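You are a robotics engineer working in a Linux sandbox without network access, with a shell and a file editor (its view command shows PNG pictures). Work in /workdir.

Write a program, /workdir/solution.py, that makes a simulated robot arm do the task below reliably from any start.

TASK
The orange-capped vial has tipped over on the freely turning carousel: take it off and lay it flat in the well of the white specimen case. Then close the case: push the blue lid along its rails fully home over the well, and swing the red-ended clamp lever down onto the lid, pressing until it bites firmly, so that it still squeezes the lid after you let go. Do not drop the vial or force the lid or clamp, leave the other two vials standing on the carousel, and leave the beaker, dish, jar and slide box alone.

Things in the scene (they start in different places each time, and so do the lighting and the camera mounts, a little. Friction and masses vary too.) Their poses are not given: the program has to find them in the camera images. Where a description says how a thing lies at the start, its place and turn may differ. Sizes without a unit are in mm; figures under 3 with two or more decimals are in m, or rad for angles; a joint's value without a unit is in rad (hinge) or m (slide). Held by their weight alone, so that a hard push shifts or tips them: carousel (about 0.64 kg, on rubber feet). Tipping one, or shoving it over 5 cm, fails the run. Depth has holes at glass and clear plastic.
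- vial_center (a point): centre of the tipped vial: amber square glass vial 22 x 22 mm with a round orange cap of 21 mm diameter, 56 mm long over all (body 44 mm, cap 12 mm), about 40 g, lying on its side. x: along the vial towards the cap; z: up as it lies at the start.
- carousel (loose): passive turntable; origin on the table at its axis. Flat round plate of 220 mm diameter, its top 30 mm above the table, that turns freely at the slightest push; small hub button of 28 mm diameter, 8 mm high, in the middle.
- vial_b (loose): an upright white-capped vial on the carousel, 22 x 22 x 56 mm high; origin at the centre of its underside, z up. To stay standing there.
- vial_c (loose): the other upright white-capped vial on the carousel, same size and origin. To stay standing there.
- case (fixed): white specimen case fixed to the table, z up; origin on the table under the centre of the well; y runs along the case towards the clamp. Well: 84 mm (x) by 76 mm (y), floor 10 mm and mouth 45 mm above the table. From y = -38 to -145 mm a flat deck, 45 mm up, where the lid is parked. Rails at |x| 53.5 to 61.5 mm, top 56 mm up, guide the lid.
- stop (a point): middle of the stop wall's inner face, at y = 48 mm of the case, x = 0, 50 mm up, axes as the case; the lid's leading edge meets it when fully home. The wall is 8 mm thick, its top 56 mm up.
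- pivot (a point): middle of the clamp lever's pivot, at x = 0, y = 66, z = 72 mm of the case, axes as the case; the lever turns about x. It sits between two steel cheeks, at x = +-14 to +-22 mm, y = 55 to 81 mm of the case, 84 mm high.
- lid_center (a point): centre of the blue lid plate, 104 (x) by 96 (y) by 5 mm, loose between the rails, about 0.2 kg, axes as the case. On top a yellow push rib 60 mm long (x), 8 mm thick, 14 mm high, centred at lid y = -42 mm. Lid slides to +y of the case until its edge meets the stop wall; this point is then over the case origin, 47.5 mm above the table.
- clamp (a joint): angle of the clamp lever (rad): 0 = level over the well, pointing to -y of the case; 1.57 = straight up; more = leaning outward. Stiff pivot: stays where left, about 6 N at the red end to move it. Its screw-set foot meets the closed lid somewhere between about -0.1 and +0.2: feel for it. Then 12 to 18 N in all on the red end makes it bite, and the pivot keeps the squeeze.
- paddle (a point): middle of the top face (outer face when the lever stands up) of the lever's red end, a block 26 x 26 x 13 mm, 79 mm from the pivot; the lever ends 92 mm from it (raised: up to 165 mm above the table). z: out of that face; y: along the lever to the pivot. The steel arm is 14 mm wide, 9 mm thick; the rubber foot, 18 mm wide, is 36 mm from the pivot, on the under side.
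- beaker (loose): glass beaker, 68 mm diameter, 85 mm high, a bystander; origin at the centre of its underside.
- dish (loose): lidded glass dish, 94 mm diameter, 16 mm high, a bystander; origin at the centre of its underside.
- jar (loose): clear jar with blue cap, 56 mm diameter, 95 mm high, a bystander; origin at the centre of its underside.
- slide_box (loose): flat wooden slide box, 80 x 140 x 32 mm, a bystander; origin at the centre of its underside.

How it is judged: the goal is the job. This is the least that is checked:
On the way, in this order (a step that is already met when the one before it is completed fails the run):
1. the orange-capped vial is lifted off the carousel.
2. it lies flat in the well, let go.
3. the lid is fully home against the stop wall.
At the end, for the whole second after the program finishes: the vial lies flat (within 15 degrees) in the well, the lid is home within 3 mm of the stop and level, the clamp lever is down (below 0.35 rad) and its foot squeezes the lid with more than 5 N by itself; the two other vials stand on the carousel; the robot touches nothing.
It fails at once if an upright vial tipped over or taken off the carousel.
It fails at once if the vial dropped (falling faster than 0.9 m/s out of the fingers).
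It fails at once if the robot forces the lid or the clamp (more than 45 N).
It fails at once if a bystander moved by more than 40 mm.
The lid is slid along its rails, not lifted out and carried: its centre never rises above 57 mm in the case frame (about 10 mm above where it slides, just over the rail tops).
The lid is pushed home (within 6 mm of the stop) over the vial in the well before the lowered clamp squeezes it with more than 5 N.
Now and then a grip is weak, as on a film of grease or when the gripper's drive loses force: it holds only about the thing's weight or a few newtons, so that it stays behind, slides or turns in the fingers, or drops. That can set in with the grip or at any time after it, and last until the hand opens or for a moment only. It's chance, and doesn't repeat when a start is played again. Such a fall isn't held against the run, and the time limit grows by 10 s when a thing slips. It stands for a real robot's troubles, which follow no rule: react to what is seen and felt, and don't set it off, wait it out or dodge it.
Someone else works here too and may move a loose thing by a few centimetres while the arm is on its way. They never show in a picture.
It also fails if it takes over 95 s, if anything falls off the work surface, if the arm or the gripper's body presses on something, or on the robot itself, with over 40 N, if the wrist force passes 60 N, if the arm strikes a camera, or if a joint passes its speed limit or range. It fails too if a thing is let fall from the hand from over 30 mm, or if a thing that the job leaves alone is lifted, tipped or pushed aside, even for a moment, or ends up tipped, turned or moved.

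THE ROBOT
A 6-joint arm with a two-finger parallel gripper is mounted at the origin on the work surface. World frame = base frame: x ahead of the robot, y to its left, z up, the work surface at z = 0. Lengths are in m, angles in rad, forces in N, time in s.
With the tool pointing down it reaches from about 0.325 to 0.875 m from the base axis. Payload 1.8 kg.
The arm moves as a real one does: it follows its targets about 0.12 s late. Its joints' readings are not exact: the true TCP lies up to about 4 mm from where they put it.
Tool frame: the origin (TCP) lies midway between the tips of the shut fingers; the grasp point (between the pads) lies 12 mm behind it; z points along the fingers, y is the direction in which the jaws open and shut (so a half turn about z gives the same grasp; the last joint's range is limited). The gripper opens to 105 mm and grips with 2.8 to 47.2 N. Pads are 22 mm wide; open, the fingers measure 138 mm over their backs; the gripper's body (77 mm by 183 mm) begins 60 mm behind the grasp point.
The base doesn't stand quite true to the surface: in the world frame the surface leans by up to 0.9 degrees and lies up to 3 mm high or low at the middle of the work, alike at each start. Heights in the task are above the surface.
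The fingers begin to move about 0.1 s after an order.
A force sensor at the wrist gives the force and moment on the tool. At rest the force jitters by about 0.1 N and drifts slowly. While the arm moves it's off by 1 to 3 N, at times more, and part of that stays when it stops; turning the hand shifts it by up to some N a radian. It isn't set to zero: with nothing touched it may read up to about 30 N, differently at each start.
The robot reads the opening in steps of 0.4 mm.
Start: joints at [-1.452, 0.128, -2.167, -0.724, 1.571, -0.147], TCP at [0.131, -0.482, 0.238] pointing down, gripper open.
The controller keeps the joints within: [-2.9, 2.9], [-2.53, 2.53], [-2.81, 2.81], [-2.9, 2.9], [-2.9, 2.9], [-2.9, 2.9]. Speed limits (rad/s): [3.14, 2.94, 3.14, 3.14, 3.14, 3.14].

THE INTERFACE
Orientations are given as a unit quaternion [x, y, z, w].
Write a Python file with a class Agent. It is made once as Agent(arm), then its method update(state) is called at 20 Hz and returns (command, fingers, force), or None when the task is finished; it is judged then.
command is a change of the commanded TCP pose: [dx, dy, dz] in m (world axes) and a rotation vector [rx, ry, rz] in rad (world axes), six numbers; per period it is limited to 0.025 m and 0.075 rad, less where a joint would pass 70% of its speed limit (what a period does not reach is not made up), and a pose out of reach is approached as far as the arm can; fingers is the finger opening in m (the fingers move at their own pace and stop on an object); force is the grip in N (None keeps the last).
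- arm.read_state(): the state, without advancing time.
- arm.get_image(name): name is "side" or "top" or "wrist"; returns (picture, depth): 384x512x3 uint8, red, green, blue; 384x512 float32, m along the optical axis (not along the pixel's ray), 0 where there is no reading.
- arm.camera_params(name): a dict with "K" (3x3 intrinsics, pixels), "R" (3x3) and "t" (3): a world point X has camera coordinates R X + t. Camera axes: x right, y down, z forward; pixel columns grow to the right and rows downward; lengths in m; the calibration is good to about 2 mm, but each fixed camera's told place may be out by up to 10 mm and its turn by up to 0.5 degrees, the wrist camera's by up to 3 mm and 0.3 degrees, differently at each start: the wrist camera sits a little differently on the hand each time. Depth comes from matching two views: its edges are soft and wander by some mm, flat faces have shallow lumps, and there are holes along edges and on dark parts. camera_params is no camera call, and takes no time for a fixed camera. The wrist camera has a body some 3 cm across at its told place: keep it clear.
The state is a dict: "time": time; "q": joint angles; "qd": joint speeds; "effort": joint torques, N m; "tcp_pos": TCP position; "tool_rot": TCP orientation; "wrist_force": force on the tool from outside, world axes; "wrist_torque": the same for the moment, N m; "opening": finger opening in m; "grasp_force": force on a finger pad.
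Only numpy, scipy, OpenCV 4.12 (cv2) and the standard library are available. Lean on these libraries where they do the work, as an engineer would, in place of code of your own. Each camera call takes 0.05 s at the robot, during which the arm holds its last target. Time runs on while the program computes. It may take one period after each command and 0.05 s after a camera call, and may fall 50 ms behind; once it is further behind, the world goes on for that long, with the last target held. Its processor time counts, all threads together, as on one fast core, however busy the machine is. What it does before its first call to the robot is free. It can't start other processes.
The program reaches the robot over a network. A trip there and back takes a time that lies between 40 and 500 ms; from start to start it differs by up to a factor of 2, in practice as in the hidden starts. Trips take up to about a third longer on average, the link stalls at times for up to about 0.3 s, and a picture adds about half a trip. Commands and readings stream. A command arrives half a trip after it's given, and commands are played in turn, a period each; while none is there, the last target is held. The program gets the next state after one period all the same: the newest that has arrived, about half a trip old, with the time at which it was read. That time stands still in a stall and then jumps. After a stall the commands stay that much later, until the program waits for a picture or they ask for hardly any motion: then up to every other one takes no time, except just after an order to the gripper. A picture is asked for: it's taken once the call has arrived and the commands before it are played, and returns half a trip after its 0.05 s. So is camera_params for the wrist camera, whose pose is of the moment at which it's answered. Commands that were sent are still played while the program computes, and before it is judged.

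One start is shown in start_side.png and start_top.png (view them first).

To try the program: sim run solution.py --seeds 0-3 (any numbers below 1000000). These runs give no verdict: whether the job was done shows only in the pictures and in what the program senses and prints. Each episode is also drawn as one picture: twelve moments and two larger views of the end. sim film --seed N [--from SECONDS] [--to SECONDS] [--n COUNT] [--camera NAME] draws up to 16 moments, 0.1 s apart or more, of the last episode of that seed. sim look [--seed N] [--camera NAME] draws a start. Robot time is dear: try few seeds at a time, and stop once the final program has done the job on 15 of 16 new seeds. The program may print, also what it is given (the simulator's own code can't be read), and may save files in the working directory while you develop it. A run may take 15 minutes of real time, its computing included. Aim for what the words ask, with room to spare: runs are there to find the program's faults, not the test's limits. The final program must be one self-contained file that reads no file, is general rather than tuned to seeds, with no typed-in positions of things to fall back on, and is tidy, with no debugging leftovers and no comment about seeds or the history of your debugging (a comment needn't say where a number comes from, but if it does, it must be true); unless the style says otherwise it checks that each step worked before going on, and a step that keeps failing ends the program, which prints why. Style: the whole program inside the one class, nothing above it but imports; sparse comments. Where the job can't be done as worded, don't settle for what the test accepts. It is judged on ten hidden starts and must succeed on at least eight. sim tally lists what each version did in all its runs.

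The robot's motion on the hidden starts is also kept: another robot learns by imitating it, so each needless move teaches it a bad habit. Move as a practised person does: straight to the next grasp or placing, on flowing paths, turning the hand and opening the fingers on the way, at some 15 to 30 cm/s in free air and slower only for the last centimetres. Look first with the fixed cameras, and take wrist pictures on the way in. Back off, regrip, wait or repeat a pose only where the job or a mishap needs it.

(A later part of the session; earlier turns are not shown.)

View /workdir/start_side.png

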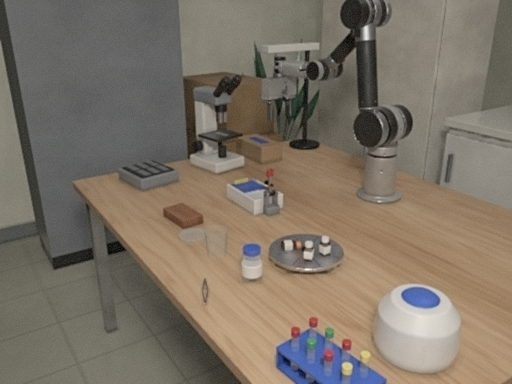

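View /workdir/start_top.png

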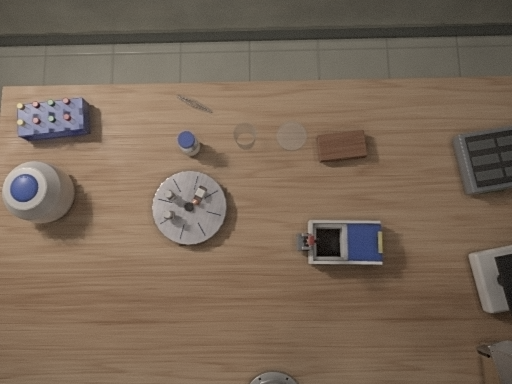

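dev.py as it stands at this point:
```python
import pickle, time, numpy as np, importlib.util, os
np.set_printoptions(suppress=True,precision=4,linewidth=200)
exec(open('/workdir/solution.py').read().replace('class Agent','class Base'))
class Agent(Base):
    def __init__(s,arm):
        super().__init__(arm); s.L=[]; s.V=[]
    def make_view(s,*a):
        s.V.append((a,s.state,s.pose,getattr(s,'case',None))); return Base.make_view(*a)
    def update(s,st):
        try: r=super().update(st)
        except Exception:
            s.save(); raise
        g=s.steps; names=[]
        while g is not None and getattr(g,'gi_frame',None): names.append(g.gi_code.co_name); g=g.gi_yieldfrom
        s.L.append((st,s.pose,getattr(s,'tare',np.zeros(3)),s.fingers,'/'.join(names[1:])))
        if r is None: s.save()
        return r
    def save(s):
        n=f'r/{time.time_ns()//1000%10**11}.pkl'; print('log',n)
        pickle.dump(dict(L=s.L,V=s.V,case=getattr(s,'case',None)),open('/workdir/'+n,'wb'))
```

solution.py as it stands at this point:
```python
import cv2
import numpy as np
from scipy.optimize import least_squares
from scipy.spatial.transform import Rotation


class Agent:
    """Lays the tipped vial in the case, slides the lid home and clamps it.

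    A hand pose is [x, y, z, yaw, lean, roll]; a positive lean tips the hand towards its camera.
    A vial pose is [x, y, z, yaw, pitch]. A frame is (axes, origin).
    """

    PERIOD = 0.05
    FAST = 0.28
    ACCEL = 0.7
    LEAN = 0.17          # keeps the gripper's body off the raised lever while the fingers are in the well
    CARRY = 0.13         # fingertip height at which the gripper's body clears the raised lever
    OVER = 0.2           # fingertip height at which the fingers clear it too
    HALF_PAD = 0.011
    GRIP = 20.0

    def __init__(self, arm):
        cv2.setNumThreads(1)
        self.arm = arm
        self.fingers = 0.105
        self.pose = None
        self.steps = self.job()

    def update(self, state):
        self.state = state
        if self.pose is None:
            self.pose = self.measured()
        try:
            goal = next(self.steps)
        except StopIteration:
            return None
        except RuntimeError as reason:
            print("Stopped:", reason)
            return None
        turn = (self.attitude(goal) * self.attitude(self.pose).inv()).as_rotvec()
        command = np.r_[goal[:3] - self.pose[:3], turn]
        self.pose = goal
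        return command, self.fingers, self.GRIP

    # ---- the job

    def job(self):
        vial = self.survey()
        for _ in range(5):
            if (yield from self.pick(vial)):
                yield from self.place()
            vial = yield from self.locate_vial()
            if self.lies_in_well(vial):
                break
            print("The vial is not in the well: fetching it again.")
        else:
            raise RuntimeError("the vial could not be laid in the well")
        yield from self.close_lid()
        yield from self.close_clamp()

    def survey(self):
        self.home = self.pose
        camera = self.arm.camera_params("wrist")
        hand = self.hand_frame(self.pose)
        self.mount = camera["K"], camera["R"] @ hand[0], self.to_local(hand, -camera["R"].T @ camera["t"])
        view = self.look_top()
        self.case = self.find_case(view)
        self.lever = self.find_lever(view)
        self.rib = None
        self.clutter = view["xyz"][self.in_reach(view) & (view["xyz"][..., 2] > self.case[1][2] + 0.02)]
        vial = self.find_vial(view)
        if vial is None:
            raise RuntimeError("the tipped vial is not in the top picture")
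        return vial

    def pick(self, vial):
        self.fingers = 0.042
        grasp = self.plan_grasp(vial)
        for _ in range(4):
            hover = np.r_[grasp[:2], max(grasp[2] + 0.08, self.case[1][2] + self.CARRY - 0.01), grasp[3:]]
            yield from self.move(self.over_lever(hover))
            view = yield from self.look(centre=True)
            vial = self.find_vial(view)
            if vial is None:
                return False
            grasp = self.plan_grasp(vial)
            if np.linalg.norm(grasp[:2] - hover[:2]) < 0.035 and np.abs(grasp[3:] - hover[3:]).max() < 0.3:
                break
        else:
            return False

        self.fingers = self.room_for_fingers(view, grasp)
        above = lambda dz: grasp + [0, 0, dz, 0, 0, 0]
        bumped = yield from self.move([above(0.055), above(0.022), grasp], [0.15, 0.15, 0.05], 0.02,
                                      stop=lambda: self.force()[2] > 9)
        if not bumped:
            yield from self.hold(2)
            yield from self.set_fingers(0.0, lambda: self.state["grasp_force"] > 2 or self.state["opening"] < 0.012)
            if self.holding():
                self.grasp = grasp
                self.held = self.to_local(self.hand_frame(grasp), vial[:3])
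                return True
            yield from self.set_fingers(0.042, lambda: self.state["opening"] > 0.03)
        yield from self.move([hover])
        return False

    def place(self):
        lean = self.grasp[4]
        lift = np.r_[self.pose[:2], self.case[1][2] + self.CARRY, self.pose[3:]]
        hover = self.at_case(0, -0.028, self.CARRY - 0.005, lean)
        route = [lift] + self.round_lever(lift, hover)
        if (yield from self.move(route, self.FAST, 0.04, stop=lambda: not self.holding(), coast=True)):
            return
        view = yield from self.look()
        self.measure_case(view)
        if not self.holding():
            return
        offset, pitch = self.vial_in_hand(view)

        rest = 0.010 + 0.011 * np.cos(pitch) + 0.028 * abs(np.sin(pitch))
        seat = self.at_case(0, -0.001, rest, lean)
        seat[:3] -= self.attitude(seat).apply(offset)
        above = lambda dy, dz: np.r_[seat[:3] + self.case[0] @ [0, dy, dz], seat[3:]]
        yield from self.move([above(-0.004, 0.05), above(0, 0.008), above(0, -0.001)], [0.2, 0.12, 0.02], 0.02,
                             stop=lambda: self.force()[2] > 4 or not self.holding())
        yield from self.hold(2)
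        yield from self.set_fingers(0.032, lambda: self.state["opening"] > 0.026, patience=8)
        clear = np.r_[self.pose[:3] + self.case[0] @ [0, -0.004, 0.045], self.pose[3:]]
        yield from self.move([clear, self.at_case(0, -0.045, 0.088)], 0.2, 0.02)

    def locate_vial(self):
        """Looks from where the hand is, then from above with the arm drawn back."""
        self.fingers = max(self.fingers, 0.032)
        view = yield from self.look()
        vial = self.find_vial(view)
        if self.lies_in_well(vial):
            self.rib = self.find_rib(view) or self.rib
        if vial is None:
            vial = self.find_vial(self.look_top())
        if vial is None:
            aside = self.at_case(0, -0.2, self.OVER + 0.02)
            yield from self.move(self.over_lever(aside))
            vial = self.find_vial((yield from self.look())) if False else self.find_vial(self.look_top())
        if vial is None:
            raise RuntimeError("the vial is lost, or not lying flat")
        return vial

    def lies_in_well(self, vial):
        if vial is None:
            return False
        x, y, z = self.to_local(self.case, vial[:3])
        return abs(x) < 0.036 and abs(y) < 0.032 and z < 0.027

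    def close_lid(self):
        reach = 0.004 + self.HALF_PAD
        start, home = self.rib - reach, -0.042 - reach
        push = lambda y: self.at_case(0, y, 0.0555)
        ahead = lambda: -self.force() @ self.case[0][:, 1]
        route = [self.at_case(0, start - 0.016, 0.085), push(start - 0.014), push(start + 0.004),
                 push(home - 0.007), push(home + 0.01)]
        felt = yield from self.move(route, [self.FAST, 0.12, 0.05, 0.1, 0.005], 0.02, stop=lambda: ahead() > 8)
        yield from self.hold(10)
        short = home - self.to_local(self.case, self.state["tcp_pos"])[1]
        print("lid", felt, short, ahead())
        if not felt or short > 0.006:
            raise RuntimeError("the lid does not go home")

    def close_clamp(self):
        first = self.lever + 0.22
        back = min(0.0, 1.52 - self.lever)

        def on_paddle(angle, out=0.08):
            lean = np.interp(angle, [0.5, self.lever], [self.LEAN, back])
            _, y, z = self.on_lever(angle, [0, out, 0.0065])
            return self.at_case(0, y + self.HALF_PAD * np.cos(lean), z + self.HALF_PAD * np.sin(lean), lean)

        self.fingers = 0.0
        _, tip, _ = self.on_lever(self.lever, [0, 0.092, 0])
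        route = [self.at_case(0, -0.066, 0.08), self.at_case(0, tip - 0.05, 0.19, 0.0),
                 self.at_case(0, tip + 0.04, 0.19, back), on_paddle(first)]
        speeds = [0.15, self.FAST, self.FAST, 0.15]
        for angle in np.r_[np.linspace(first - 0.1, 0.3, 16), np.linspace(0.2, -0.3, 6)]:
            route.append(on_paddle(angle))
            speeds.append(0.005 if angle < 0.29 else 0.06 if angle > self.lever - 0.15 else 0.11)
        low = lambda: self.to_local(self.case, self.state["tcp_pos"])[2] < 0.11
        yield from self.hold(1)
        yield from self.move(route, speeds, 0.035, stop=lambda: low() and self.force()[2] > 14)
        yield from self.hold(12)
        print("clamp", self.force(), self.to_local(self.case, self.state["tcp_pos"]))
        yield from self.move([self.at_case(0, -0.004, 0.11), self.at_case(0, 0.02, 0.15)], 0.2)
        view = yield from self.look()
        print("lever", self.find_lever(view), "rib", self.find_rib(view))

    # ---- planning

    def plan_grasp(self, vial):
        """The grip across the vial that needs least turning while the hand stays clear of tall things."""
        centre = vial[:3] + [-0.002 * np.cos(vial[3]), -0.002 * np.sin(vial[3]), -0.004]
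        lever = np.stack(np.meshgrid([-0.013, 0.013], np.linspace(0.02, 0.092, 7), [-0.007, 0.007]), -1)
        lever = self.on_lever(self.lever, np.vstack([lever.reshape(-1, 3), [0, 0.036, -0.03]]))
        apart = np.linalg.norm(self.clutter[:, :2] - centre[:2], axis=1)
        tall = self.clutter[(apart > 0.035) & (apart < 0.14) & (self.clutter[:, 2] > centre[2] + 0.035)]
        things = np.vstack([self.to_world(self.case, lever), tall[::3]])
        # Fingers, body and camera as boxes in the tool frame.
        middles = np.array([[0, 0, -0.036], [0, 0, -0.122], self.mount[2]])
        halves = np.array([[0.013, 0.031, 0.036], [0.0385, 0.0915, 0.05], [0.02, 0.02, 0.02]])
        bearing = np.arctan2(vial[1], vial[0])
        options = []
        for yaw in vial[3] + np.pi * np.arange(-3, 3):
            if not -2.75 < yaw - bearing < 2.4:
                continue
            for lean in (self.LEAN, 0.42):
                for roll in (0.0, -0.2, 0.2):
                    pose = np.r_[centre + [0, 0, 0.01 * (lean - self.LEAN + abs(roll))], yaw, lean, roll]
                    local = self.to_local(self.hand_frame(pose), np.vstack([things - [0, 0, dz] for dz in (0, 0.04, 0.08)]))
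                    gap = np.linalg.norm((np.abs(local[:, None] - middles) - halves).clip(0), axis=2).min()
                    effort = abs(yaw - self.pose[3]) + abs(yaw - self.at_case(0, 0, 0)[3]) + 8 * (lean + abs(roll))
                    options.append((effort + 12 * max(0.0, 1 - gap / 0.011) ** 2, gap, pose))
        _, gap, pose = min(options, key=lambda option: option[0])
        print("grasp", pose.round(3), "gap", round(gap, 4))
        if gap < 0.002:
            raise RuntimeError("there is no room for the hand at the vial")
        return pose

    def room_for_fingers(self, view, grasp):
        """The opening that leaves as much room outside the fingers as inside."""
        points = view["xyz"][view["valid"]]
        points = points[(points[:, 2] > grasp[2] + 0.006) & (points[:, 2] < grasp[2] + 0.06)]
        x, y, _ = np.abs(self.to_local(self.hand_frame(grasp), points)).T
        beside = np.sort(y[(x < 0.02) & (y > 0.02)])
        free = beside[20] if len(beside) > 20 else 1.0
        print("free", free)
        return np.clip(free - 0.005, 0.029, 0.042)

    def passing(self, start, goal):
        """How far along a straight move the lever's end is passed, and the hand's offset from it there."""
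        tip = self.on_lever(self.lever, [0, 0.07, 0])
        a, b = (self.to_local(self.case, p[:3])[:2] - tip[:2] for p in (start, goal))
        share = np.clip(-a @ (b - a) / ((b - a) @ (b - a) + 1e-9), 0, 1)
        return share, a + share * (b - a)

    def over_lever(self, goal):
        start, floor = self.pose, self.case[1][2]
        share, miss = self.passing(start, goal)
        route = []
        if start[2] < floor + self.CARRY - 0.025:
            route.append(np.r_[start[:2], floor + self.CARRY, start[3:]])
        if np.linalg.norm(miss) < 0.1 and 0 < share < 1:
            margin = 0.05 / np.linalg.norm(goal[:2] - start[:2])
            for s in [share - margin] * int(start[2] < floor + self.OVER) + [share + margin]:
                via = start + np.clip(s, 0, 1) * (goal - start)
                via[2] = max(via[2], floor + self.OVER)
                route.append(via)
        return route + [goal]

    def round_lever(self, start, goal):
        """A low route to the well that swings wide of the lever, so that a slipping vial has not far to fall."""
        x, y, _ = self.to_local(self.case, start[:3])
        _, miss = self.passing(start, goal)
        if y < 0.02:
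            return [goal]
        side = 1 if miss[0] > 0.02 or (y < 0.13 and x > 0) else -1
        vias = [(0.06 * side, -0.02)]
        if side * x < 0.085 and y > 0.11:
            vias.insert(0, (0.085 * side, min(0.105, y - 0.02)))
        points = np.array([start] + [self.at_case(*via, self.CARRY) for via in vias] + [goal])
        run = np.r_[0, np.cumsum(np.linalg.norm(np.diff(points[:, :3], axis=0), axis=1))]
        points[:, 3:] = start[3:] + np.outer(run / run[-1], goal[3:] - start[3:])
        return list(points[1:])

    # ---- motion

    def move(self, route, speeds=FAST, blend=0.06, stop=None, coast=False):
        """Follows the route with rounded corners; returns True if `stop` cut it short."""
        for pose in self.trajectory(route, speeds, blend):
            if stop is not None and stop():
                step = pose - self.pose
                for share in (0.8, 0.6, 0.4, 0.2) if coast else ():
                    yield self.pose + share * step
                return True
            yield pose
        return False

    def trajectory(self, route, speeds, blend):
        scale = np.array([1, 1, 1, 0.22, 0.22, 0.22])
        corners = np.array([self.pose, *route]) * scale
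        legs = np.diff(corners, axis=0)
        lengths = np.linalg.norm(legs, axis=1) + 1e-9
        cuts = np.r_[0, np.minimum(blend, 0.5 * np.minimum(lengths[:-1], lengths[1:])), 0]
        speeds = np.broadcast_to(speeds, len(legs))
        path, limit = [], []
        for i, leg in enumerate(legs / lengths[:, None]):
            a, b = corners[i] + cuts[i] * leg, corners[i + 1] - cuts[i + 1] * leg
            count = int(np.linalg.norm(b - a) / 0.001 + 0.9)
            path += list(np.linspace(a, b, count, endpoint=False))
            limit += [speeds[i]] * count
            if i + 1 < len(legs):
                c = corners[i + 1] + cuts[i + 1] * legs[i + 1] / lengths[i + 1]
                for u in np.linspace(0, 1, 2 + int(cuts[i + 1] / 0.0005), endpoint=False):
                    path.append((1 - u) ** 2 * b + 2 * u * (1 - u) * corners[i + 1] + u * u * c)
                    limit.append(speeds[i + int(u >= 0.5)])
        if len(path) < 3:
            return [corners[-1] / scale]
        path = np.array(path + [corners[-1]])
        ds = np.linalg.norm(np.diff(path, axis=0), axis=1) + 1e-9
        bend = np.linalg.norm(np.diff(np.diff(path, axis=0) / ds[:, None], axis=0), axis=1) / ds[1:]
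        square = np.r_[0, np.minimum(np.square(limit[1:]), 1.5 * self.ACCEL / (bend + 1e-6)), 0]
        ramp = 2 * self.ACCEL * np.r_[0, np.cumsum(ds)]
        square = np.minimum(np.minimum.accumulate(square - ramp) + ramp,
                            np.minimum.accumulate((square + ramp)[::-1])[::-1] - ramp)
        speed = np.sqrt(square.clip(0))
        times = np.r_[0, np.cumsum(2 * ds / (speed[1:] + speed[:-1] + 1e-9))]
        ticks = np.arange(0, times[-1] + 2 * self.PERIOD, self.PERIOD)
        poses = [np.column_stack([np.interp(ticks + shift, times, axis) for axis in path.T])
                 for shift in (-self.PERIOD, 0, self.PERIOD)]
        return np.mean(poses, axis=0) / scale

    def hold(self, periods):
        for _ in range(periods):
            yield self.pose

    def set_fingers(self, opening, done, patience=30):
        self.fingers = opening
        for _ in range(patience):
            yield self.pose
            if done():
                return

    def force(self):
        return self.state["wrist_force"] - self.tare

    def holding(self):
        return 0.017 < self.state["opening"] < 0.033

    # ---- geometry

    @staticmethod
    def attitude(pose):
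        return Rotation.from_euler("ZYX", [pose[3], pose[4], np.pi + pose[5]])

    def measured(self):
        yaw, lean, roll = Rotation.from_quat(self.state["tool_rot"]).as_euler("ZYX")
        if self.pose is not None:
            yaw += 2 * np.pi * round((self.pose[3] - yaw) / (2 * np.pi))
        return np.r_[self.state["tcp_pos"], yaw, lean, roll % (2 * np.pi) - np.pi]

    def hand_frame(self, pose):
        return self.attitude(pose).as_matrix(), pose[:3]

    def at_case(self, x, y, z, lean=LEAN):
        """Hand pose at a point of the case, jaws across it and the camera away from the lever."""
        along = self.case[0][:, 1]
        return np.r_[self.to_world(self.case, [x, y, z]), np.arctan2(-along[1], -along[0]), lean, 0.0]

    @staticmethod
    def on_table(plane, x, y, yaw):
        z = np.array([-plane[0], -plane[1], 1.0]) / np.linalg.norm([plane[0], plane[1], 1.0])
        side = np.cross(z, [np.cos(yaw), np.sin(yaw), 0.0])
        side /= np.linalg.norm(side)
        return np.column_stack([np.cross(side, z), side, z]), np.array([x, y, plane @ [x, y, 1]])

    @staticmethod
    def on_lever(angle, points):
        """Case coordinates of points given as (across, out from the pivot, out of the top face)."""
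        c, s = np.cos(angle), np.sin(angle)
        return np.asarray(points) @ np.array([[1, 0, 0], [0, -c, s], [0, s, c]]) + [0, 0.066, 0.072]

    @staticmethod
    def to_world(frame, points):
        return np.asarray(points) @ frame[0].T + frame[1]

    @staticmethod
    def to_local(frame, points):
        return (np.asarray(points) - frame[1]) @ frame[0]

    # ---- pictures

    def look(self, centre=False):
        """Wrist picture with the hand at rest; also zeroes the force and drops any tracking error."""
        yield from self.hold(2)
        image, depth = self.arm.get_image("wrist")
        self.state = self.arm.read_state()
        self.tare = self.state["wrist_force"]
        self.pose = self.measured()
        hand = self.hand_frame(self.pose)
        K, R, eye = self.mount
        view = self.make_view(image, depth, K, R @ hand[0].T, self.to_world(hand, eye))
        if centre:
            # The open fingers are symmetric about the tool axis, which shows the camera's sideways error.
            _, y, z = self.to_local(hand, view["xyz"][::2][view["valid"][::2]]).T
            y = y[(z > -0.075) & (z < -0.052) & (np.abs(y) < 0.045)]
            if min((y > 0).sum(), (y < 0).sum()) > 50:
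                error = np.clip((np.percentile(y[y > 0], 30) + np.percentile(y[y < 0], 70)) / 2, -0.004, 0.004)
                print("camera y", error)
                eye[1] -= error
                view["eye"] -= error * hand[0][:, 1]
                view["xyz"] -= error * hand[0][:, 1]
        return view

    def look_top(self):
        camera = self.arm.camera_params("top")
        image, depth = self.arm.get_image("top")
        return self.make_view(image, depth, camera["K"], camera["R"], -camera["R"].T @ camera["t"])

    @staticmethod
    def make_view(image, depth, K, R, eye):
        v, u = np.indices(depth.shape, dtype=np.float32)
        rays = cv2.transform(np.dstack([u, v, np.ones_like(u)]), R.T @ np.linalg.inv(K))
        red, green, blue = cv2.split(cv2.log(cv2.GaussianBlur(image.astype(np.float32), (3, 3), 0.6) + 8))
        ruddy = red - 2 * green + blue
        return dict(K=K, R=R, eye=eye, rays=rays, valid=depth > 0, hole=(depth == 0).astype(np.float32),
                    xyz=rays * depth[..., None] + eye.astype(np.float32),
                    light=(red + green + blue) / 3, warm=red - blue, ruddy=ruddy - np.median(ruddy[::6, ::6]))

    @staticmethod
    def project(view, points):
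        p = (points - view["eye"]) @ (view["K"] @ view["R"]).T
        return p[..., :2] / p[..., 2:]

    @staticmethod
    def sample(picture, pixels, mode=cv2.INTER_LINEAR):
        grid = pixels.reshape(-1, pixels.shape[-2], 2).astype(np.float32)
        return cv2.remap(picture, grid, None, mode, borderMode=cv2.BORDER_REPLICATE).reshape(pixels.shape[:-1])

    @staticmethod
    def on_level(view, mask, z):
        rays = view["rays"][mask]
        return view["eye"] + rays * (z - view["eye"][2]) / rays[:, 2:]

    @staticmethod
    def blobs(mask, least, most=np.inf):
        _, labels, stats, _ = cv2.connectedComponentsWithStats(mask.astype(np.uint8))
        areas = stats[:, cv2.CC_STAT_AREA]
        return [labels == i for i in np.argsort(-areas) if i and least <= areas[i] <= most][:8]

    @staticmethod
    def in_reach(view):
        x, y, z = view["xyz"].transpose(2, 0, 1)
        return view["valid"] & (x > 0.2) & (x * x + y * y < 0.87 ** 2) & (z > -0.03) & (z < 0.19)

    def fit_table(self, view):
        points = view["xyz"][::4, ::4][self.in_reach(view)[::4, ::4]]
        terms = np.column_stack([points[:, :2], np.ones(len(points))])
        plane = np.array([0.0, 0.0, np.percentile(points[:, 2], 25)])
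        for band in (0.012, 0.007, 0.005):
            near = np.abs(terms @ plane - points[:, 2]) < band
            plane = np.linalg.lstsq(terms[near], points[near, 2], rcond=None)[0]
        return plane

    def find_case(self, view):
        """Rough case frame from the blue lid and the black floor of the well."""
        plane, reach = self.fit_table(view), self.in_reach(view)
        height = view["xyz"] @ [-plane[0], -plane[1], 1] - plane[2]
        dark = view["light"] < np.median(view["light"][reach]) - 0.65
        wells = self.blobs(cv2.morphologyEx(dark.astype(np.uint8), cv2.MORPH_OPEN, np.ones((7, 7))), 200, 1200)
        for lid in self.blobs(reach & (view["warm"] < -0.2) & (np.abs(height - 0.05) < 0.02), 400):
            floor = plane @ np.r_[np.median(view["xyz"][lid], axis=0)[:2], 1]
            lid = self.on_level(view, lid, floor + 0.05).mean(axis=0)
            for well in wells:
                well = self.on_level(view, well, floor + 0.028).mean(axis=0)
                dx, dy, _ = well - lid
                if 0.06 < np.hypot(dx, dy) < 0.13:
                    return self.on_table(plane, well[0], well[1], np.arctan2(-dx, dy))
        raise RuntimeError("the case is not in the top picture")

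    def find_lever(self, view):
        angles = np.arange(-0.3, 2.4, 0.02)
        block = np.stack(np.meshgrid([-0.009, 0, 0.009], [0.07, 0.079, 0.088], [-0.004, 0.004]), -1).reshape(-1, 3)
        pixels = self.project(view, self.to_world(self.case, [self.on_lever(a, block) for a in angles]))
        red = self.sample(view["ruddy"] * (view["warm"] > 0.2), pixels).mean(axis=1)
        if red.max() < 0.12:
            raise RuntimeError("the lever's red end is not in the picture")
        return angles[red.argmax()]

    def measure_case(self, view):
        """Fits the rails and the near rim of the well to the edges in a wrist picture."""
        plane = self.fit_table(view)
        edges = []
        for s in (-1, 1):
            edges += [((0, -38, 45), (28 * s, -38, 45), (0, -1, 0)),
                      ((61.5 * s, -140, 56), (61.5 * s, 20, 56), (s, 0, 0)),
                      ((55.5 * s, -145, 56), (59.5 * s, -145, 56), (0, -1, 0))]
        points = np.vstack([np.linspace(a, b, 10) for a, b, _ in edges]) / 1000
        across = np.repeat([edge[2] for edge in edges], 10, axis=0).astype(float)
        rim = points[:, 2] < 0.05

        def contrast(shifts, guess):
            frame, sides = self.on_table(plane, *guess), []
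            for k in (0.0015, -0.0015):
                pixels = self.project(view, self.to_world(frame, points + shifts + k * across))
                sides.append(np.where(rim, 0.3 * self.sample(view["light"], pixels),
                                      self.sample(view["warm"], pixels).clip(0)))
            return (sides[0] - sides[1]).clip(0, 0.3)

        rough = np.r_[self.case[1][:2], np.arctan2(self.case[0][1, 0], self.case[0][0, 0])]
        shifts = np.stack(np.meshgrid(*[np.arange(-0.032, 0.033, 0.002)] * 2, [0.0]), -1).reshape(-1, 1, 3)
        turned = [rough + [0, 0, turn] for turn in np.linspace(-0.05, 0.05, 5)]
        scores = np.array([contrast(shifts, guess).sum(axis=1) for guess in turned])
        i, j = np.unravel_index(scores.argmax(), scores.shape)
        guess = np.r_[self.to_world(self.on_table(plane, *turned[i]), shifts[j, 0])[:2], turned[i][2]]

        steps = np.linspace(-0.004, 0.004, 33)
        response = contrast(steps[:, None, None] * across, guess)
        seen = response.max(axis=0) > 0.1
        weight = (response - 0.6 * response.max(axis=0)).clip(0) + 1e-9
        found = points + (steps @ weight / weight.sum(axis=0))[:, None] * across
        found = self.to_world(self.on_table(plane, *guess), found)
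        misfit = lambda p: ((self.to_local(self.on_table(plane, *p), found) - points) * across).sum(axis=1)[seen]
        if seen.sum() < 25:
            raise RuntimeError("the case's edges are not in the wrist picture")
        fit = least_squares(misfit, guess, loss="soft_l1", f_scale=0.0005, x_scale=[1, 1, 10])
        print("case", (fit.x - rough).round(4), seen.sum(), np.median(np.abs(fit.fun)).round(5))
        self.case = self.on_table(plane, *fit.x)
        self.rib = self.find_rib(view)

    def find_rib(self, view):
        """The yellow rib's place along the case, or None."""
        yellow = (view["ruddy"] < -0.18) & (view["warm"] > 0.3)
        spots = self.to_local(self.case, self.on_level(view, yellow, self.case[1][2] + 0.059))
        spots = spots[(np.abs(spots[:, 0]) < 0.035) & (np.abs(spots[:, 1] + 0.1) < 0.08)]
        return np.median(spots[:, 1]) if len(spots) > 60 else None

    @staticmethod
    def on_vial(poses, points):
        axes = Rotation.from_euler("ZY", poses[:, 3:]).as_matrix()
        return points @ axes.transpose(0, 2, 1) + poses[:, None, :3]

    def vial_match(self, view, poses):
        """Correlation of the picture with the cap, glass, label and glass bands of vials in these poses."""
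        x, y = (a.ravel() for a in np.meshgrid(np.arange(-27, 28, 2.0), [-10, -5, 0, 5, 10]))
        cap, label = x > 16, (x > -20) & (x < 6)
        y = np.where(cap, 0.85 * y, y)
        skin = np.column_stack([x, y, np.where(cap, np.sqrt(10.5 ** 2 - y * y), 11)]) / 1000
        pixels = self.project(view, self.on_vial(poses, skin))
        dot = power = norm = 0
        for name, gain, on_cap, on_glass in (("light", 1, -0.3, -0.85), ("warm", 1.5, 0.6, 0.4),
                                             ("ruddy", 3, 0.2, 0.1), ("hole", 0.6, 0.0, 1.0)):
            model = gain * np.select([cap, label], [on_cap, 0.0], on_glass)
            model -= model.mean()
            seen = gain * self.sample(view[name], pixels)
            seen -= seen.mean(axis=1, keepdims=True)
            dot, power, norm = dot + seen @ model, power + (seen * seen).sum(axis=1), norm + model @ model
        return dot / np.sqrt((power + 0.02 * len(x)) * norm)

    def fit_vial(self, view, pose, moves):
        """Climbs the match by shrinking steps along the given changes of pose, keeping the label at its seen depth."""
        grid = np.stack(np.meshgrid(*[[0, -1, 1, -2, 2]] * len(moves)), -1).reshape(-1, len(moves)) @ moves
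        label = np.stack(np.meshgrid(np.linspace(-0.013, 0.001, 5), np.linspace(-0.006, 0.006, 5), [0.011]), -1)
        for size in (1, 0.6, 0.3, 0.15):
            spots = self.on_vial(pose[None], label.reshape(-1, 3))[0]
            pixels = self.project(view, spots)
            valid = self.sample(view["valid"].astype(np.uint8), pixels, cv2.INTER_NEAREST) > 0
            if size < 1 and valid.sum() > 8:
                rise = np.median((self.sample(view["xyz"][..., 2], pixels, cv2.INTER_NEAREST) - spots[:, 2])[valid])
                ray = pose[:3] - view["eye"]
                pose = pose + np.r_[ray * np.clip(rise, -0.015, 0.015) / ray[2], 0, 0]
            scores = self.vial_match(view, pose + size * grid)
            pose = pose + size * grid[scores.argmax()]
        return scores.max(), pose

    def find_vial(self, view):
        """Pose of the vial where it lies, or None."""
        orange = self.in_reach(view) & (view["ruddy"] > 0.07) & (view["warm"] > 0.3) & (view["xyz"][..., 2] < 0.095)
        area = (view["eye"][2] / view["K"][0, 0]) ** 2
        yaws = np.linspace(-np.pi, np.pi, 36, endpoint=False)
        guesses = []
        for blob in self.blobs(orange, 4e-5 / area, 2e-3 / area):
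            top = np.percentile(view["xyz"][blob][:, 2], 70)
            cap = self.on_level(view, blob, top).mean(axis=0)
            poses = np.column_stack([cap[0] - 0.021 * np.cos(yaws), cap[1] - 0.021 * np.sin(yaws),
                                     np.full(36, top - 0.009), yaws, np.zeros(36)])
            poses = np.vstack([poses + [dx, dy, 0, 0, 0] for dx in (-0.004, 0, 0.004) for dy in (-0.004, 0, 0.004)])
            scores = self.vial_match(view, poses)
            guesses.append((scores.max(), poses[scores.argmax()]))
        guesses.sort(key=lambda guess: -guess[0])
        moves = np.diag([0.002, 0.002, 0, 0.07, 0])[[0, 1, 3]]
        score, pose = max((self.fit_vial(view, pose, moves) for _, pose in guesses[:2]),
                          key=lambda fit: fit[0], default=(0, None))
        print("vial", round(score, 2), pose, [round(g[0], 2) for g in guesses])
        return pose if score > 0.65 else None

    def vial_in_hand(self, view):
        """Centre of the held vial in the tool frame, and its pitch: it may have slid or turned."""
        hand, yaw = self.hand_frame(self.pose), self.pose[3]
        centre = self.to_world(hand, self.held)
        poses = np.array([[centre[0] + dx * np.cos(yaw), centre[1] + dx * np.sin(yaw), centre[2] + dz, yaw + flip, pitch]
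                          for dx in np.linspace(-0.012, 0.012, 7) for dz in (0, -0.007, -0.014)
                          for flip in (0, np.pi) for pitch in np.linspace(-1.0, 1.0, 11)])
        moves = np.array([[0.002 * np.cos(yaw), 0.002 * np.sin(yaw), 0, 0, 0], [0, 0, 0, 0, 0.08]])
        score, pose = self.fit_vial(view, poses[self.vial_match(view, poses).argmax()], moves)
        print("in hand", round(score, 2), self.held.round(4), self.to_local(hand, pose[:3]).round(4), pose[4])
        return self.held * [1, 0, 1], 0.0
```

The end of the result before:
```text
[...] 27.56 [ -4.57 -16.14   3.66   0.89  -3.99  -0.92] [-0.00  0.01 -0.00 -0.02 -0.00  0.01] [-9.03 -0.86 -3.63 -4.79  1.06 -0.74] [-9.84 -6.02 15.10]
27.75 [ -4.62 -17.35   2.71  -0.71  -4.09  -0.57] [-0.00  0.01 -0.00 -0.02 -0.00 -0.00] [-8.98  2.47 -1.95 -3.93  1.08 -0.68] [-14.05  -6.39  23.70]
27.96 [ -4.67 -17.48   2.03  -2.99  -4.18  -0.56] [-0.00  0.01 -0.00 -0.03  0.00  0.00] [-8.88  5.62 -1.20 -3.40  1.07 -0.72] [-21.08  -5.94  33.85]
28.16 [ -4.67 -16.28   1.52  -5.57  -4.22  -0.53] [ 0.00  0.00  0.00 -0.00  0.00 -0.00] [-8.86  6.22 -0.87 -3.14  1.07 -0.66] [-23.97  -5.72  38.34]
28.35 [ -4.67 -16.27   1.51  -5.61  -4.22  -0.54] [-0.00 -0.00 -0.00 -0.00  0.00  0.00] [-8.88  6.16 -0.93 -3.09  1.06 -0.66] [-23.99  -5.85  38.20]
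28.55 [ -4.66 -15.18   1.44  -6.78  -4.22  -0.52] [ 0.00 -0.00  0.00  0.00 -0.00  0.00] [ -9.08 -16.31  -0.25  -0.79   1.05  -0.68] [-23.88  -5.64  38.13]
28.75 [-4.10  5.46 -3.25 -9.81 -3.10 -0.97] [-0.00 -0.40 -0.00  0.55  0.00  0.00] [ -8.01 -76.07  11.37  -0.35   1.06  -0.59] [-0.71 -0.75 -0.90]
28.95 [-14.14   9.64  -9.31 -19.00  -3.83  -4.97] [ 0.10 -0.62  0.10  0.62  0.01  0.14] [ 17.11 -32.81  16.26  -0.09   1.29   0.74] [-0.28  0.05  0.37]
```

```bash
cd /workdir; python3 - <<'E'
s=open('solution.py').read()
def between(a,b,new):
    global s
    i=s.index(a);j=s.index(b,i);s=s[:i]+new+s[j:]
between("    def __init__","    def passing(self",'''    def __init__(self, arm):
        cv2.setNumThreads(1)
        self.arm = arm
        self.fingers = 0.105
        self.state = self.pose = self.rib = None
        self.backlog = 0.0
        self.steps = self.job()

    def update(self, state):
        if self.state is not None and state["time"] <= self.state["time"]:
            self.backlog += 1
        self.state = state
        if self.pose is None:
            self.pose = self.measured()
        try:
            goal = next(self.steps)
        except StopIteration:
            return None
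        except RuntimeError as reason:
            print("Stopped:", reason)
            return None
        turn = (self.attitude(goal) * self.attitude(self.pose).inv()).as_rotvec()
        command = np.r_[goal[:3] - self.pose[:3], turn]
        self.pose = goal
        return command, self.fingers, self.GRIP

    # ---- the job

    def job(self):
        view, vial = self.survey()
        for _ in range(5):
            if (yield from self.pick(view, vial)):
                yield from self.place()
            view, vial = yield from self.locate_vial()
            if self.lies_in_well(view, vial):
                break
            print("The vial is not in the well: fetching it again.")
        else:
            raise RuntimeError("the vial could not be laid in the well")
        yield from self.close_lid(view)
        yield from self.close_clamp()

    def survey(self):
        camera = self.arm.camera_params("wrist")
        # From a touch to the arm's answer to it: a trip over the link plus the arm's own lag.
        self.delay = np.clip(self.arm.read_state()["time"] - self.state["time"], 0.1, 0.5) + 0.18
        print("delay", self.delay)
        hand = self.hand_frame(self.pose)
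        self.mount = camera["K"], camera["R"] @ hand[0], self.to_local(hand, -camera["R"].T @ camera["t"])
        view = self.look_top()
        self.case = self.find_case(view)
        self.lever = self.find_lever(view)
        self.tall = view["xyz"][self.in_reach(view) & (view["xyz"][..., 2] > self.case[1][2] + 0.075)][::3]
        vial = self.find_vial(view)
        if vial is None:
            raise RuntimeError("the tipped vial is not in the top picture")
        return view, vial

    def pick(self, view, vial):
        self.fingers = self.OPEN
        grasp = self.plan_grasp(view, vial)
        for _ in range(4):
            hover = np.r_[grasp[:2], max(grasp[2] + 0.08, self.case[1][2] + self.CARRY - 0.01), grasp[3:]]
            yield from self.move(self.over_lever(hover))
            view = yield from self.look()
            self.centre_camera(view)
            vial = self.find_vial(view)
            if vial is None or self.lies_in_well(view, vial):
                return False
            grasp = self.plan_grasp(view, vial)
            if np.linalg.norm(grasp[:2] - hover[:2]) < 0.04 and np.abs(grasp[3:] - hover[3:]).max() < 0.35:
                break
        else:
            return False

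        self.fingers = self.room_for_fingers(view, vial, grasp)
        above = lambda dz: grasp + [0, 0, dz, 0, 0, 0]
        bumped = yield from self.move([above(0.06), above(0.02), grasp], [0.15, 0.13, 0.05], 0.02,
                                      stop=lambda: self.force()[2] > 7)
        if not bumped:
            yield from self.hold(1)
            yield from self.set_fingers(0.0, lambda: self.state["grasp_force"] > 10 or self.state["opening"] < 0.012)
            print("grip", self.state["opening"], self.state["grasp_force"], self.measured() - grasp)
            if self.holding():
                self.held = self.to_local(self.hand_frame(self.measured()), vial[:3]) * [1, 0, 1]
                return True
            yield from self.set_fingers(0.032, lambda: self.state["opening"] > 0.026)
        yield from self.move([above(hover[2] - grasp[2])])
        return False

    def place(self):
        lean = self.pose[4]
        lift = np.r_[self.pose[:2], max(self.case[1][2] + self.CARRY, self.pose[2] + 0.05), self.pose[3:]]
        route = [lift] + self.round_lever(lift, self.over_well(lean))
        if (yield from self.move(route, self.FAST, 0.04, stop=lambda: not self.holding(), coast=True)):
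            return
        view = yield from self.look()
        self.measure_case(view)
        if not self.holding():
            return
        offset, pitch = self.vial_in_hand(view)

        seat = self.at_case(0, 0, 0.011 + 0.011 * np.cos(pitch) + 0.028 * abs(np.sin(pitch)), lean)
        seat[:3] -= self.attitude(seat).apply(offset)
        above = lambda dy, dz: np.r_[seat[:3] + self.case[0] @ [0, dy, dz], seat[3:]]
        yield from self.move([above(-0.004, 0.055), above(0, 0.007), seat], [0.2, 0.12, 0.025], 0.02,
                             stop=lambda: self.force()[2] > 4 or not self.holding())
        yield from self.hold(2)
        yield from self.set_fingers(0.032, lambda: self.state["opening"] > 0.025)
        clear = np.r_[self.pose[:3] + self.case[0] @ [0, -0.005, 0.048], self.pose[3:]]
        yield from self.move([clear, self.at_case(0, -0.04, 0.092)], 0.2, 0.02)

    def locate_vial(self):
        """Looks from where the hand is, then from above, if need be with the arm drawn back."""
        self.fingers = max(self.fingers, 0.032)
        view = yield from self.look()
        vial = self.find_vial(view)
        if vial is None:
            view = self.look_top()
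            vial = self.find_vial(view)
        if vial is None:
            yield from self.move(self.over_lever(self.at_case(0, -0.2, self.OVER + 0.02)))
            yield from self.hold(3)
            view = self.look_top()
            vial = self.find_vial(view)
        if vial is None:
            raise RuntimeError("the vial is out of sight, or not lying on its side")
        return view, vial

    def lies_in_well(self, view, vial):
        x, y, _ = self.to_local(self.case, vial[:3])
        if not view["close"] or max(abs(x), abs(y)) > 0.048:
            return False
        print("well", x, y, vial[2] - self.fit_table(view) @ [vial[0], vial[1], 1])
        return vial[2] - self.fit_table(view) @ [vial[0], vial[1], 1] < 0.027 and abs(vial[4]) < 0.22

    def close_lid(self, view):
        self.fingers = 0.0
        if self.rib is None:
            yield from self.move(self.over_lever(self.over_well()))
            view = yield from self.look()
            self.measure_case(view)
        self.rib = self.find_rib(view) or self.rib
        if self.rib is None:
            raise RuntimeError("the lid's rib is not in the wrist picture")

        reach = 0.005 + self.HALF_PAD
        start, home = self.rib - reach, -0.042 - reach
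        push = lambda y: self.at_case(0, y, 0.056)
        resisted = lambda: -self.force() @ self.case[0][:, 1] > 5
        route = [self.at_case(0, start - 0.016, 0.088), push(start - 0.014), push(min(start + 0.002, home - 0.006)),
                 push(home - 0.003), push(home + 0.012)]
        felt = yield from self.move(route, [self.FAST, 0.12, 0.06, 0.1, 0.0025 / self.delay], 0.02, stop=resisted)
        short = home - self.to_local(self.case, self.state["tcp_pos"])[1]
        print("lid", felt, short)
        if not felt or short > 0.005:
            yield from self.move([push(home - short - 0.01)], 0.1)
            raise RuntimeError("the lid does not meet the stop wall where it should")

    def close_clamp(self):
        back = min(0.0, 1.52 - self.lever)

        def on_paddle(angle):
            """The hand rolls with the lever, so that the same edge of the fingertips stays on the red end."""
            lean = np.interp(angle, [0.5, self.lever], [self.LEAN, back])
            _, y, z = self.on_lever(angle, [0, 0.079, 0.0065])
            return self.at_case(0, y + self.HALF_PAD * np.cos(lean), z + self.HALF_PAD * np.sin(lean), lean)

        _, tip, _ = self.on_lever(self.lever, [0, 0.092, 0])
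        route = [self.at_case(0, -0.068, 0.058), self.at_case(0, -0.068, 0.09), self.at_case(0, tip - 0.05, 0.19, 0.0),
                 self.at_case(0, tip + 0.04, 0.19, back), on_paddle(self.lever + 0.2)]
        speeds = [0.1, 0.2, self.FAST, self.FAST, 0.15]
        for angle in np.r_[np.linspace(self.lever + 0.1, 0.2, 17), np.linspace(0.1, -0.3, 5)]:
            route.append(on_paddle(angle))
            speeds.append(0.0012 / self.delay if angle < 0.15 else 0.07 if angle > self.lever - 0.15 else 0.11)

        swing = []

        def foot_down():
            _, y, z = self.to_local(self.case, self.state["tcp_pos"])
            push = self.force()[2]
            if y < -0.04 or z > 0.115:
                return np.linalg.norm(self.force()) > 30
            swing.append(push)
            return push > (np.median(swing) + 2.5 if len(swing) > 12 else 12)

        if not (yield from self.move(route, speeds, 0.035, stop=foot_down)) or not swing:
            yield from self.move([self.pose + [0, 0, 0.02, 0, 0, 0]], 0.1)
            raise RuntimeError("the lever does not come down on the lid")
        print("foot", np.median(swing), self.to_local(self.case, self.state["tcp_pos"]))
        bite = np.clip(np.median(swing) + 8, 14, 17)
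        for _ in range(25):
            for _ in range(int(self.delay / self.PERIOD) + 2):
                if self.force()[2] < bite:
                    yield self.pose
            if self.force()[2] >= bite:
                break
            print("nudge", self.force()[2])
            yield from self.move([self.pose - [0, 0, (bite + 2 - self.force()[2]) / 9000, 0, 0, 0]], 0.01)
        bitten = self.force()[2] >= bite

        yield from self.move([self.at_case(0, 0.0, 0.13)], 0.2)
        view = yield from self.look()
        rib = self.find_rib(view)
        print("end", self.find_lever(view), rib)
        if not bitten or self.find_lever(view) > 0.33:
            raise RuntimeError("the clamp does not bite")
        if rib is None or rib < -0.047:
            raise RuntimeError("the lid is not home under the clamp")

    # ---- planning

    def around_vial(self, view, vial):
        """Points of the things that a close view shows near the vial and higher than its middle."""
        if not view["close"]:
            return np.empty((0, 3))
        points = view["xyz"][::2, ::2][view["valid"][::2, ::2]]
        points = points[(points[:, 2] > vial[2] + 0.002) & (points[:, 2] < self.pose[2] - 0.025)]
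        x, y, _ = np.abs(self.to_local((Rotation.from_euler("z", vial[3]).as_matrix(), vial[:3]), points)).T
        return points[((x > 0.042) | (y > 0.019)) & (np.hypot(x, y) < 0.11)]

    def plan_grasp(self, view, vial):
        """The grip across the vial that needs least turning while the hand stays clear of other things."""
        lever = np.stack(np.meshgrid([-0.013, 0.013], np.linspace(0.02, 0.092, 7), [-0.007, 0.007]), -1)
        lever = self.on_lever(self.lever, np.vstack([lever.reshape(-1, 3), [0, 0.036, -0.03]]))
        near = self.around_vial(view, vial)
        things = np.vstack([self.to_world(self.case, lever), near[::1 + len(near) // 250]])
        things = np.vstack([things - [0, 0, dz] for dz in (0, 0.04)])
        tall = self.tall[np.linalg.norm(self.tall[:, :2] - vial[:2], axis=1) < 0.14]
        # Body, camera and fingers as boxes in the tool frame; the top picture is too coarse for the fingers.
        middles = np.array([[0, 0, -0.122], self.mount[2], [0, 0, -0.036]])
        halves = np.array([[0.0385, 0.0915, 0.05], [0.02, 0.02, 0.02], [0.011, 0.027, 0.036]])

        def gap(pose):
            gaps = (np.abs(self.to_local(self.hand_frame(pose), np.vstack([tall, things]))[:, None] - middles) - halves)
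            gaps = np.linalg.norm(gaps.clip(0), axis=2)
            return min(gaps[:, :2].min(), gaps[len(tall):, 2].min())

        options = []
        for yaw in vial[3] + np.pi * np.arange(-3, 3):
            if -2.75 < yaw - np.arctan2(vial[1], vial[0]) < 2.4:
                turn = abs(yaw - self.pose[3]) + abs(yaw - self.at_case(0, 0, 0)[3])
                for lean, roll, slide in itertools.product((self.LEAN, 0.42), (0, -0.2, 0.2), (0, -0.009, 0.009)):
                    along, raised = slide - 0.002, 0.01 * (lean - self.LEAN + abs(roll)) - 0.004
                    place = self.on_vial(vial[None], np.array([[along, 0, 0]]))[0, 0] + [0, 0, raised]
                    options.append((turn + 8 * (lean + abs(roll)) + 100 * abs(slide), np.r_[place, yaw, lean, roll]))
        best = (np.inf,)
        for effort, pose in sorted(options, key=lambda option: option[0]):
            if effort < best[0]:
                room = gap(pose)
                best = min(best, (effort + 16 * max(0.0, 1 - room / 0.011) ** 2, room, pose), key=lambda b: b[0])
        print("grasp", best[2].round(3), "gap", round(best[1], 4))
        if view["close"] and best[1] < 0.001:
            raise RuntimeError("there is no room for the hand at the vial")
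        return best[2]

    def room_for_fingers(self, view, vial, grasp):
        """The opening that leaves as much room outside the fingers as inside."""
        x, y, _ = np.abs(self.to_local(self.hand_frame(grasp), self.around_vial(view, vial))).T
        beside = np.sort(y[x < 0.02])
        print("free", beside[5:6])
        return np.clip(beside[5] - 0.005, 0.029, self.OPEN) if len(beside) > 5 else self.OPEN

    def over_well(self, lean=LEAN):
        return self.at_case(0, np.interp(self.lever, [1.35, 1.75], [-0.028, -0.01]), self.CARRY - 0.005, lean)

''')
s=s.replace("import cv2\n","import itertools\n\nimport cv2\n")
s=s.replace("    GRIP = 20.0","    OPEN = 0.042\n    GRIP = 20.0")
s=s.replace("vias = [(0.06 * side, -0.02)]","vias = [(0.075 * side, -0.012)]").replace("side * x < 0.085","side * x < 0.09").replace("(0.085 * side","(0.09 * side")
between("        for pose in self.trajectory","    def trajectory",'''        for pose in self.trajectory(route, speeds, blend):
            step = pose - self.pose
            # While feeling for a contact, let the commands held up by a stalled link drain first.
            while stop and self.backlog > 0 and np.abs(step).max() < 0.0006 and not stop():
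                self.backlog -= 0.5
                yield self.pose
            if stop and stop():
                for share in (0.8, 0.6, 0.4, 0.2) if coast else ():
                    yield self.pose + share * step
                return True
            yield pose
        return False

''')
between("    def look(self","    def look_top",'''    def look(self):
        """Wrist picture with the hand at rest, where the force is also zeroed."""
        yield from self.hold(3)
        image, depth = self.arm.get_image("wrist")
        self.state = self.arm.read_state()
        self.tare, self.backlog = self.state["wrist_force"], 0.0
        pose = self.measured()
        if np.abs(pose - self.pose)[:3].max() > 0.01 or np.abs(pose - self.pose)[3:].max() > 0.06:
            print("resync", pose - self.pose)
            self.pose = pose
        hand = self.hand_frame(pose)
        K, R, eye = self.mount
        return self.make_view(image, depth, K, R @ hand[0].T, self.to_world(hand, eye))

    def centre_camera(self, view):
        """The open fingers are symmetric about the tool axis, which shows the camera's sideways error."""
        hand = self.hand_frame(self.measured())
        _, y, z = self.to_local(hand, view["xyz"][::2][view["valid"][::2]]).T
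        y = y[(z > -0.075) & (z < -0.052) & (np.abs(y) < 0.045)]
        if min((y > 0).sum(), (y < 0).sum()) > 50:
            error = np.clip((np.percentile(y[y > 0], 30) + np.percentile(y[y < 0], 70)) / 2, -0.004, 0.004)
            self.mount[2][1] -= error
            view["eye"] -= error * hand[0][:, 1]
            view["xyz"] -= error * hand[0][:, 1]

''')
s=s.replace("eye=eye, rays=rays,","eye=eye, close=eye[2] < 0.6, rays=rays,")
between("    def fit_vial","    def find_vial",'''    def fit_vial(self, view, pose, moves):
        """Climbs the match in shrinking steps along the given moves; height and pitch come from the label's depth."""
        grid = np.stack(np.meshgrid(*[[0, -1, 1, -2, 2]] * len(moves)), -1).reshape(-1, len(moves)) @ moves
        label = np.stack(np.meshgrid(np.linspace(-0.015, 0.001, 9), np.linspace(-0.006, 0.006, 5), [0.011]), -1)
        label = label.reshape(-1, 3)
        for size in (1, 0.6, 0.4, 0.25, 0.12):
            pixels = self.project(view, self.on_vial(pose[None], label)[0]).round().astype(int)
            u, v = pixels.clip(0, np.array(view["valid"].shape[::-1]) - 1).T
            seen = view["xyz"][v, u][view["valid"][v, u]]
            if size < 1 and len(seen) > 20:
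                axes = Rotation.from_euler("ZY", pose[3:]).as_matrix()
                x, _, z = self.to_local((axes, pose[:3]), seen).T
                slope = theilslopes(z, x)[0] if view["close"] else 0.0
                rise = np.clip(np.median(z - slope * x) - 0.011, -0.015, 0.015)
                ray = pose[:3] - view["eye"]
                pose = pose + np.r_[ray * rise / min(ray @ axes[:, 2], -0.05), 0, -np.clip(slope, -0.5, 0.5)]
            scores = self.vial_match(view, pose + size * grid)
            pose = pose + size * grid[scores.argmax()]
        return scores.max(), pose

''')
s=s.replace("from scipy.spatial.transform import Rotation\n","from scipy.spatial.transform import Rotation\nfrom scipy.stats import theilslopes\n")
s=s.replace('''        moves = np.array([[0.002 * np.cos(yaw), 0.002 * np.sin(yaw), 0, 0, 0], [0, 0, 0, 0, 0.08]])''','''        moves = np.array([[0.002 * np.cos(yaw), 0.002 * np.sin(yaw), 0, 0, 0]])''')
s=s.replace('''        return self.held * [1, 0, 1], 0.0''','''        return (self.to_local(hand, pose[:3]) * [1, 0, 1], pose[4]) if score > 0.55 else (self.held, 0.0)''')
s=s.replace('''hand, yaw = self.hand_frame(self.pose), self.pose[3]''','''hand, yaw = self.hand_frame(self.measured()), self.pose[3]''')
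s=s.replace("[round(g[0], 2) for g in guesses]","np.array([g[0] for g in guesses]).round(2)").replace("score > 0.65","score > 0.6")
open('solution.py','w').write(s)
E
python3 - <<'E'
s=open('/workdir/dev.py').read()
s=s.replace("    def save(s):\n","""    def save(s):
        pk={}
        for st,p,t,f,n in s.L[90:]:
            F=st['wrist_force']-t;k=n.split('/')[0]
            if k=='close_clamp' and s.to_local(s.case,st['tcp_pos'])[1]<-.04: k='close_lid'
            if np.linalg.norm(F)>np.linalg.norm(pk.get(k,0)): pk[k]=(F@s.case[0]).round(1)
        print('peaks',pk,'min grip',min([l[0]['grasp_force'] for l in s.L if l[4].startswith('place') and l[3]==0],default=0))
""")
open('/workdir/dev.py','w').write(s)
E
sim run dev.py --seeds 0-3
```

```text
seed 0: ran (28.67 s, 0.11 s of it while the program computed)
  peaks (forces smoothed over 0.04 s; joint_speed as a share of its limit): {'wrist_N': 24.97, 'joint_speed': 0.3}
  printed:
    delay 0.29669999999999996
    vial 0.82 [0.5585 0.1574 0.0459 1.078  0.    ] [0.79 0.47 0.18]
    grasp [ 0.558  0.156  0.042 -2.064  0.17   0.   ] gap 0.0295
    vial 0.82 [0.5493 0.1573 0.0427 1.0976 0.0104] [0.73]
    grasp [ 0.548  0.155  0.039 -2.044  0.17   0.   ] gap 0.0131
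    free []
    grip 0.021948 19.943127930164337 [-0.0001 -0.0006  0.0004 -0.0003 -0.0025 -0.0011]
    case [-0.0055  0.0011  0.0038] 40 9e-05
    in hand 0.67 [-0.0031  0.     -0.0031] [-0.0027  0.001  -0.004 ] 0.007559058734639427
    vial 0.81 [ 0.4497 -0.1694  0.0219  1.2742  0.022 ] [0.76]
    well 0.0006768183197889464 -0.0016560482131681654 0.02093816260701571
    case [-0.0009  0.0014  0.0001] 40 0.00011
    lid True 0.0011573371662533458
    foot 6.36032117786716 [ 0.0026 -0.0048  0.0824]
    end 2.7755575615628914e-16 -0.04120061969333273
    peaks {'pick': array([ 0.5, -0.4,  1. ]), 'place': array([-1.8,  2.3,  0.6]), 'locate_vial': array([ 0. , -0.4,  0.8]), 'close_lid': array([ -3.7, -15.2,  -0.1]), 'close_clamp': array([-11.4,  -4.7,  22. ]), '': array([-0.5,  1.2,  1.5])} min grip 19.938945472240448
    log r/21939045892.pkl
seed 1: ran (15.99 s, 0.12 s of it while the program computed)
  peaks (forces smoothed over 0.04 s; joint_speed as a share of its limit): {'wrist_N': 1.96, 'joint_speed': 0.31}
  printed:
    delay 0.28
    vial 0.79 [0.5546 0.3629 0.0384 1.2126 0.    ] [0.76]
    grasp [ 0.554  0.361  0.034 -1.929  0.17   0.   ] gap 0.0127
    vial 0.82 [0.5577 0.3478 0.0431 1.2028 0.0642] [0.74]
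    grasp [ 0.557  0.346  0.039 -1.939  0.17   0.   ] gap 0.0135
    free []
    grip 0.021948 21.20093196630478 [-0.002  -0.0014 -0.0011 -0.0006 -0.0055 -0.004 ]
    case [ 0.0027 -0.0091  0.0101] 40 0.00013
    in hand 0.59 [-0.0048 -0.     -0.0043] [-0.0054  0.0007 -0.0051] 0.00562883961296321
    vial 0.83 [ 0.5903 -0.1573  0.0222  1.8321  0.0034] [0.63]
    well -0.0009231464092203923 -0.002532229198141125 0.02073709932932886
    case [ 0.0009  0.0002 -0.0007] 40 0.0001
    Stopped: the lid's rib is not in the wrist picture
    peaks {'pick': array([ 1.2, -0.9,  0.4]), 'place': array([ 4.9, -1. ,  0.1]), 'locate_vial': array([-0.7, -0.7,  2. ]), 'close_lid': array([-0.4, -1.5,  1.1]), '': array([0.8, 0.3, 1.1])} min grip 19.833152890205383
    log r/21925099410.pkl
seed 2: ran (23.68 s, 0.07 s of it while the program computed)
  peaks (forces smoothed over 0.04 s; joint_speed as a share of its limit): {'wrist_N': 21.67, 'joint_speed': 0.41}
  printed:
    delay 0.3133
    vial 0.81 [0.4005 0.2015 0.0424 1.1601 0.    ] [0.76]
    grasp [ 0.4    0.2    0.038 -1.981  0.17   0.   ] gap 0.0195
    vial 0.83 [ 0.3874  0.2007  0.0417  1.1748 -0.0046] [0.72]
    grasp [ 0.387  0.199  0.038 -1.967  0.17   0.   ] gap 0.0157
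    free [0.099]
    grip 0.021948 19.97481018304825 [-0.0004 -0.0008  0.0002 -0.0004 -0.0037 -0.0013]
    case [-0.013   0.0043  0.0115] 40 7e-05
    in hand 0.8 [-0.0035 -0.     -0.0033] [-0.0033  0.0007 -0.0049] 0.006132923527702867
    vial 0.83 [ 0.4175 -0.1276  0.0206  1.3347  0.002 ] [0.71]
    well 0.0007267166807152977 -0.0020567146058742916 0.021140100605145477
    lid True 0.0017990808328972735
    foot 7.462182536989974 [ 0.002  -0.0021  0.0946]
    end 0.10000000000000037 -0.04232364987036954
    peaks {'pick': array([-0.8, -0.1, -0.5]), 'place': array([1.6, 0.9, 1.2]), 'locate_vial': array([0.3, 1.2, 1.5]), 'close_lid': array([ -5.3, -16.4,   1.1]), 'close_clamp': array([-10.1,   0. ,  20. ]), '': array([-0.3, -0.5,  0.1])} min grip 19.97185528278351
    log r/21934273935.pkl
seed 3: ran (27.66 s, 0.1 s of it while the program computed)
  peaks (forces smoothed over 0.04 s; joint_speed as a share of its limit): {'wrist_N': 1.66, 'joint_speed': 0.25}
  printed:
    delay 0.29669999999999996
    vial 0.8 [0.5228 0.3015 0.0483 2.1884 0.    ] [0.77 0.38]
    grasp [ 0.524  0.3    0.044 -0.953  0.17   0.   ] gap 0.0162
    vial 0.83 [0.5192 0.3086 0.0425 2.1728 0.0031] [0.71]
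    grasp [ 0.52   0.307  0.039 -0.969  0.17   0.   ] gap 0.0114
    free [0.0456]
    grip 0.021948 19.9885556101799 [-0.0001 -0.0004  0.0004  0.0002 -0.002  -0.001 ]
    vial 0 None []
    vial 0.4 [ 0.5965 -0.1305  0.0044 -2.1035  0.    ] [0.34]
    vial 0.8 [0.5214 0.3011 0.0476 2.1933 0.    ] [0.78 0.29]
    The vial is not in the well: fetching it again.
    grasp [ 0.523  0.299  0.044 -0.948  0.17   0.   ] gap 0.0155
    vial 0.83 [0.5181 0.3081 0.0435 2.1644 0.0142] [0.72]
    grasp [ 0.524  0.299  0.042 -0.977  0.42   0.   ] gap 0.0039
    free [0.0442]
    grip 0.021948 19.973530769348145 [ 0.0001 -0.0005  0.0006 -0.0002 -0.002  -0.0006]
    case [-0.0005  0.0113  0.0037] 44 0.0002
    in hand 0.68 [-0.0108 -0.      0.004 ] [-0.0098  0.0006  0.0048] 0.03900772406245935
    vial 0.82 [ 0.5679 -0.2131  0.0208  1.627  -0.0077] [0.62]
    well 0.00043355006078497384 -0.001393593128197026 0.021289826953951523
    case [-0.0012 -0.0016 -0.0045] 40 0.00018
    Stopped: the lid's rib is not in the wrist picture
    peaks {'pick': array([ 1.5, -1.6,  2.1]), 'place': array([ 1.5, -2.2,  0. ]), 'locate_vial': array([ 1.6, -0. , -1.3]), 'close_lid': array([ 0.6, -1.5,  2.7]), '': array([-0. ,  0.6,  0.7])} min grip 0.0
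    log r/21938273212.pkl
seed 0 drawn, picture: /workdir/pics/film_25_0.png
seed 1 drawn, picture: /workdir/pics/film_25_1.png
seed 2 drawn, picture: /workdir/pics/film_25_2.png
seed 3 drawn, picture: /workdir/pics/film_25_3.png
4 run
```

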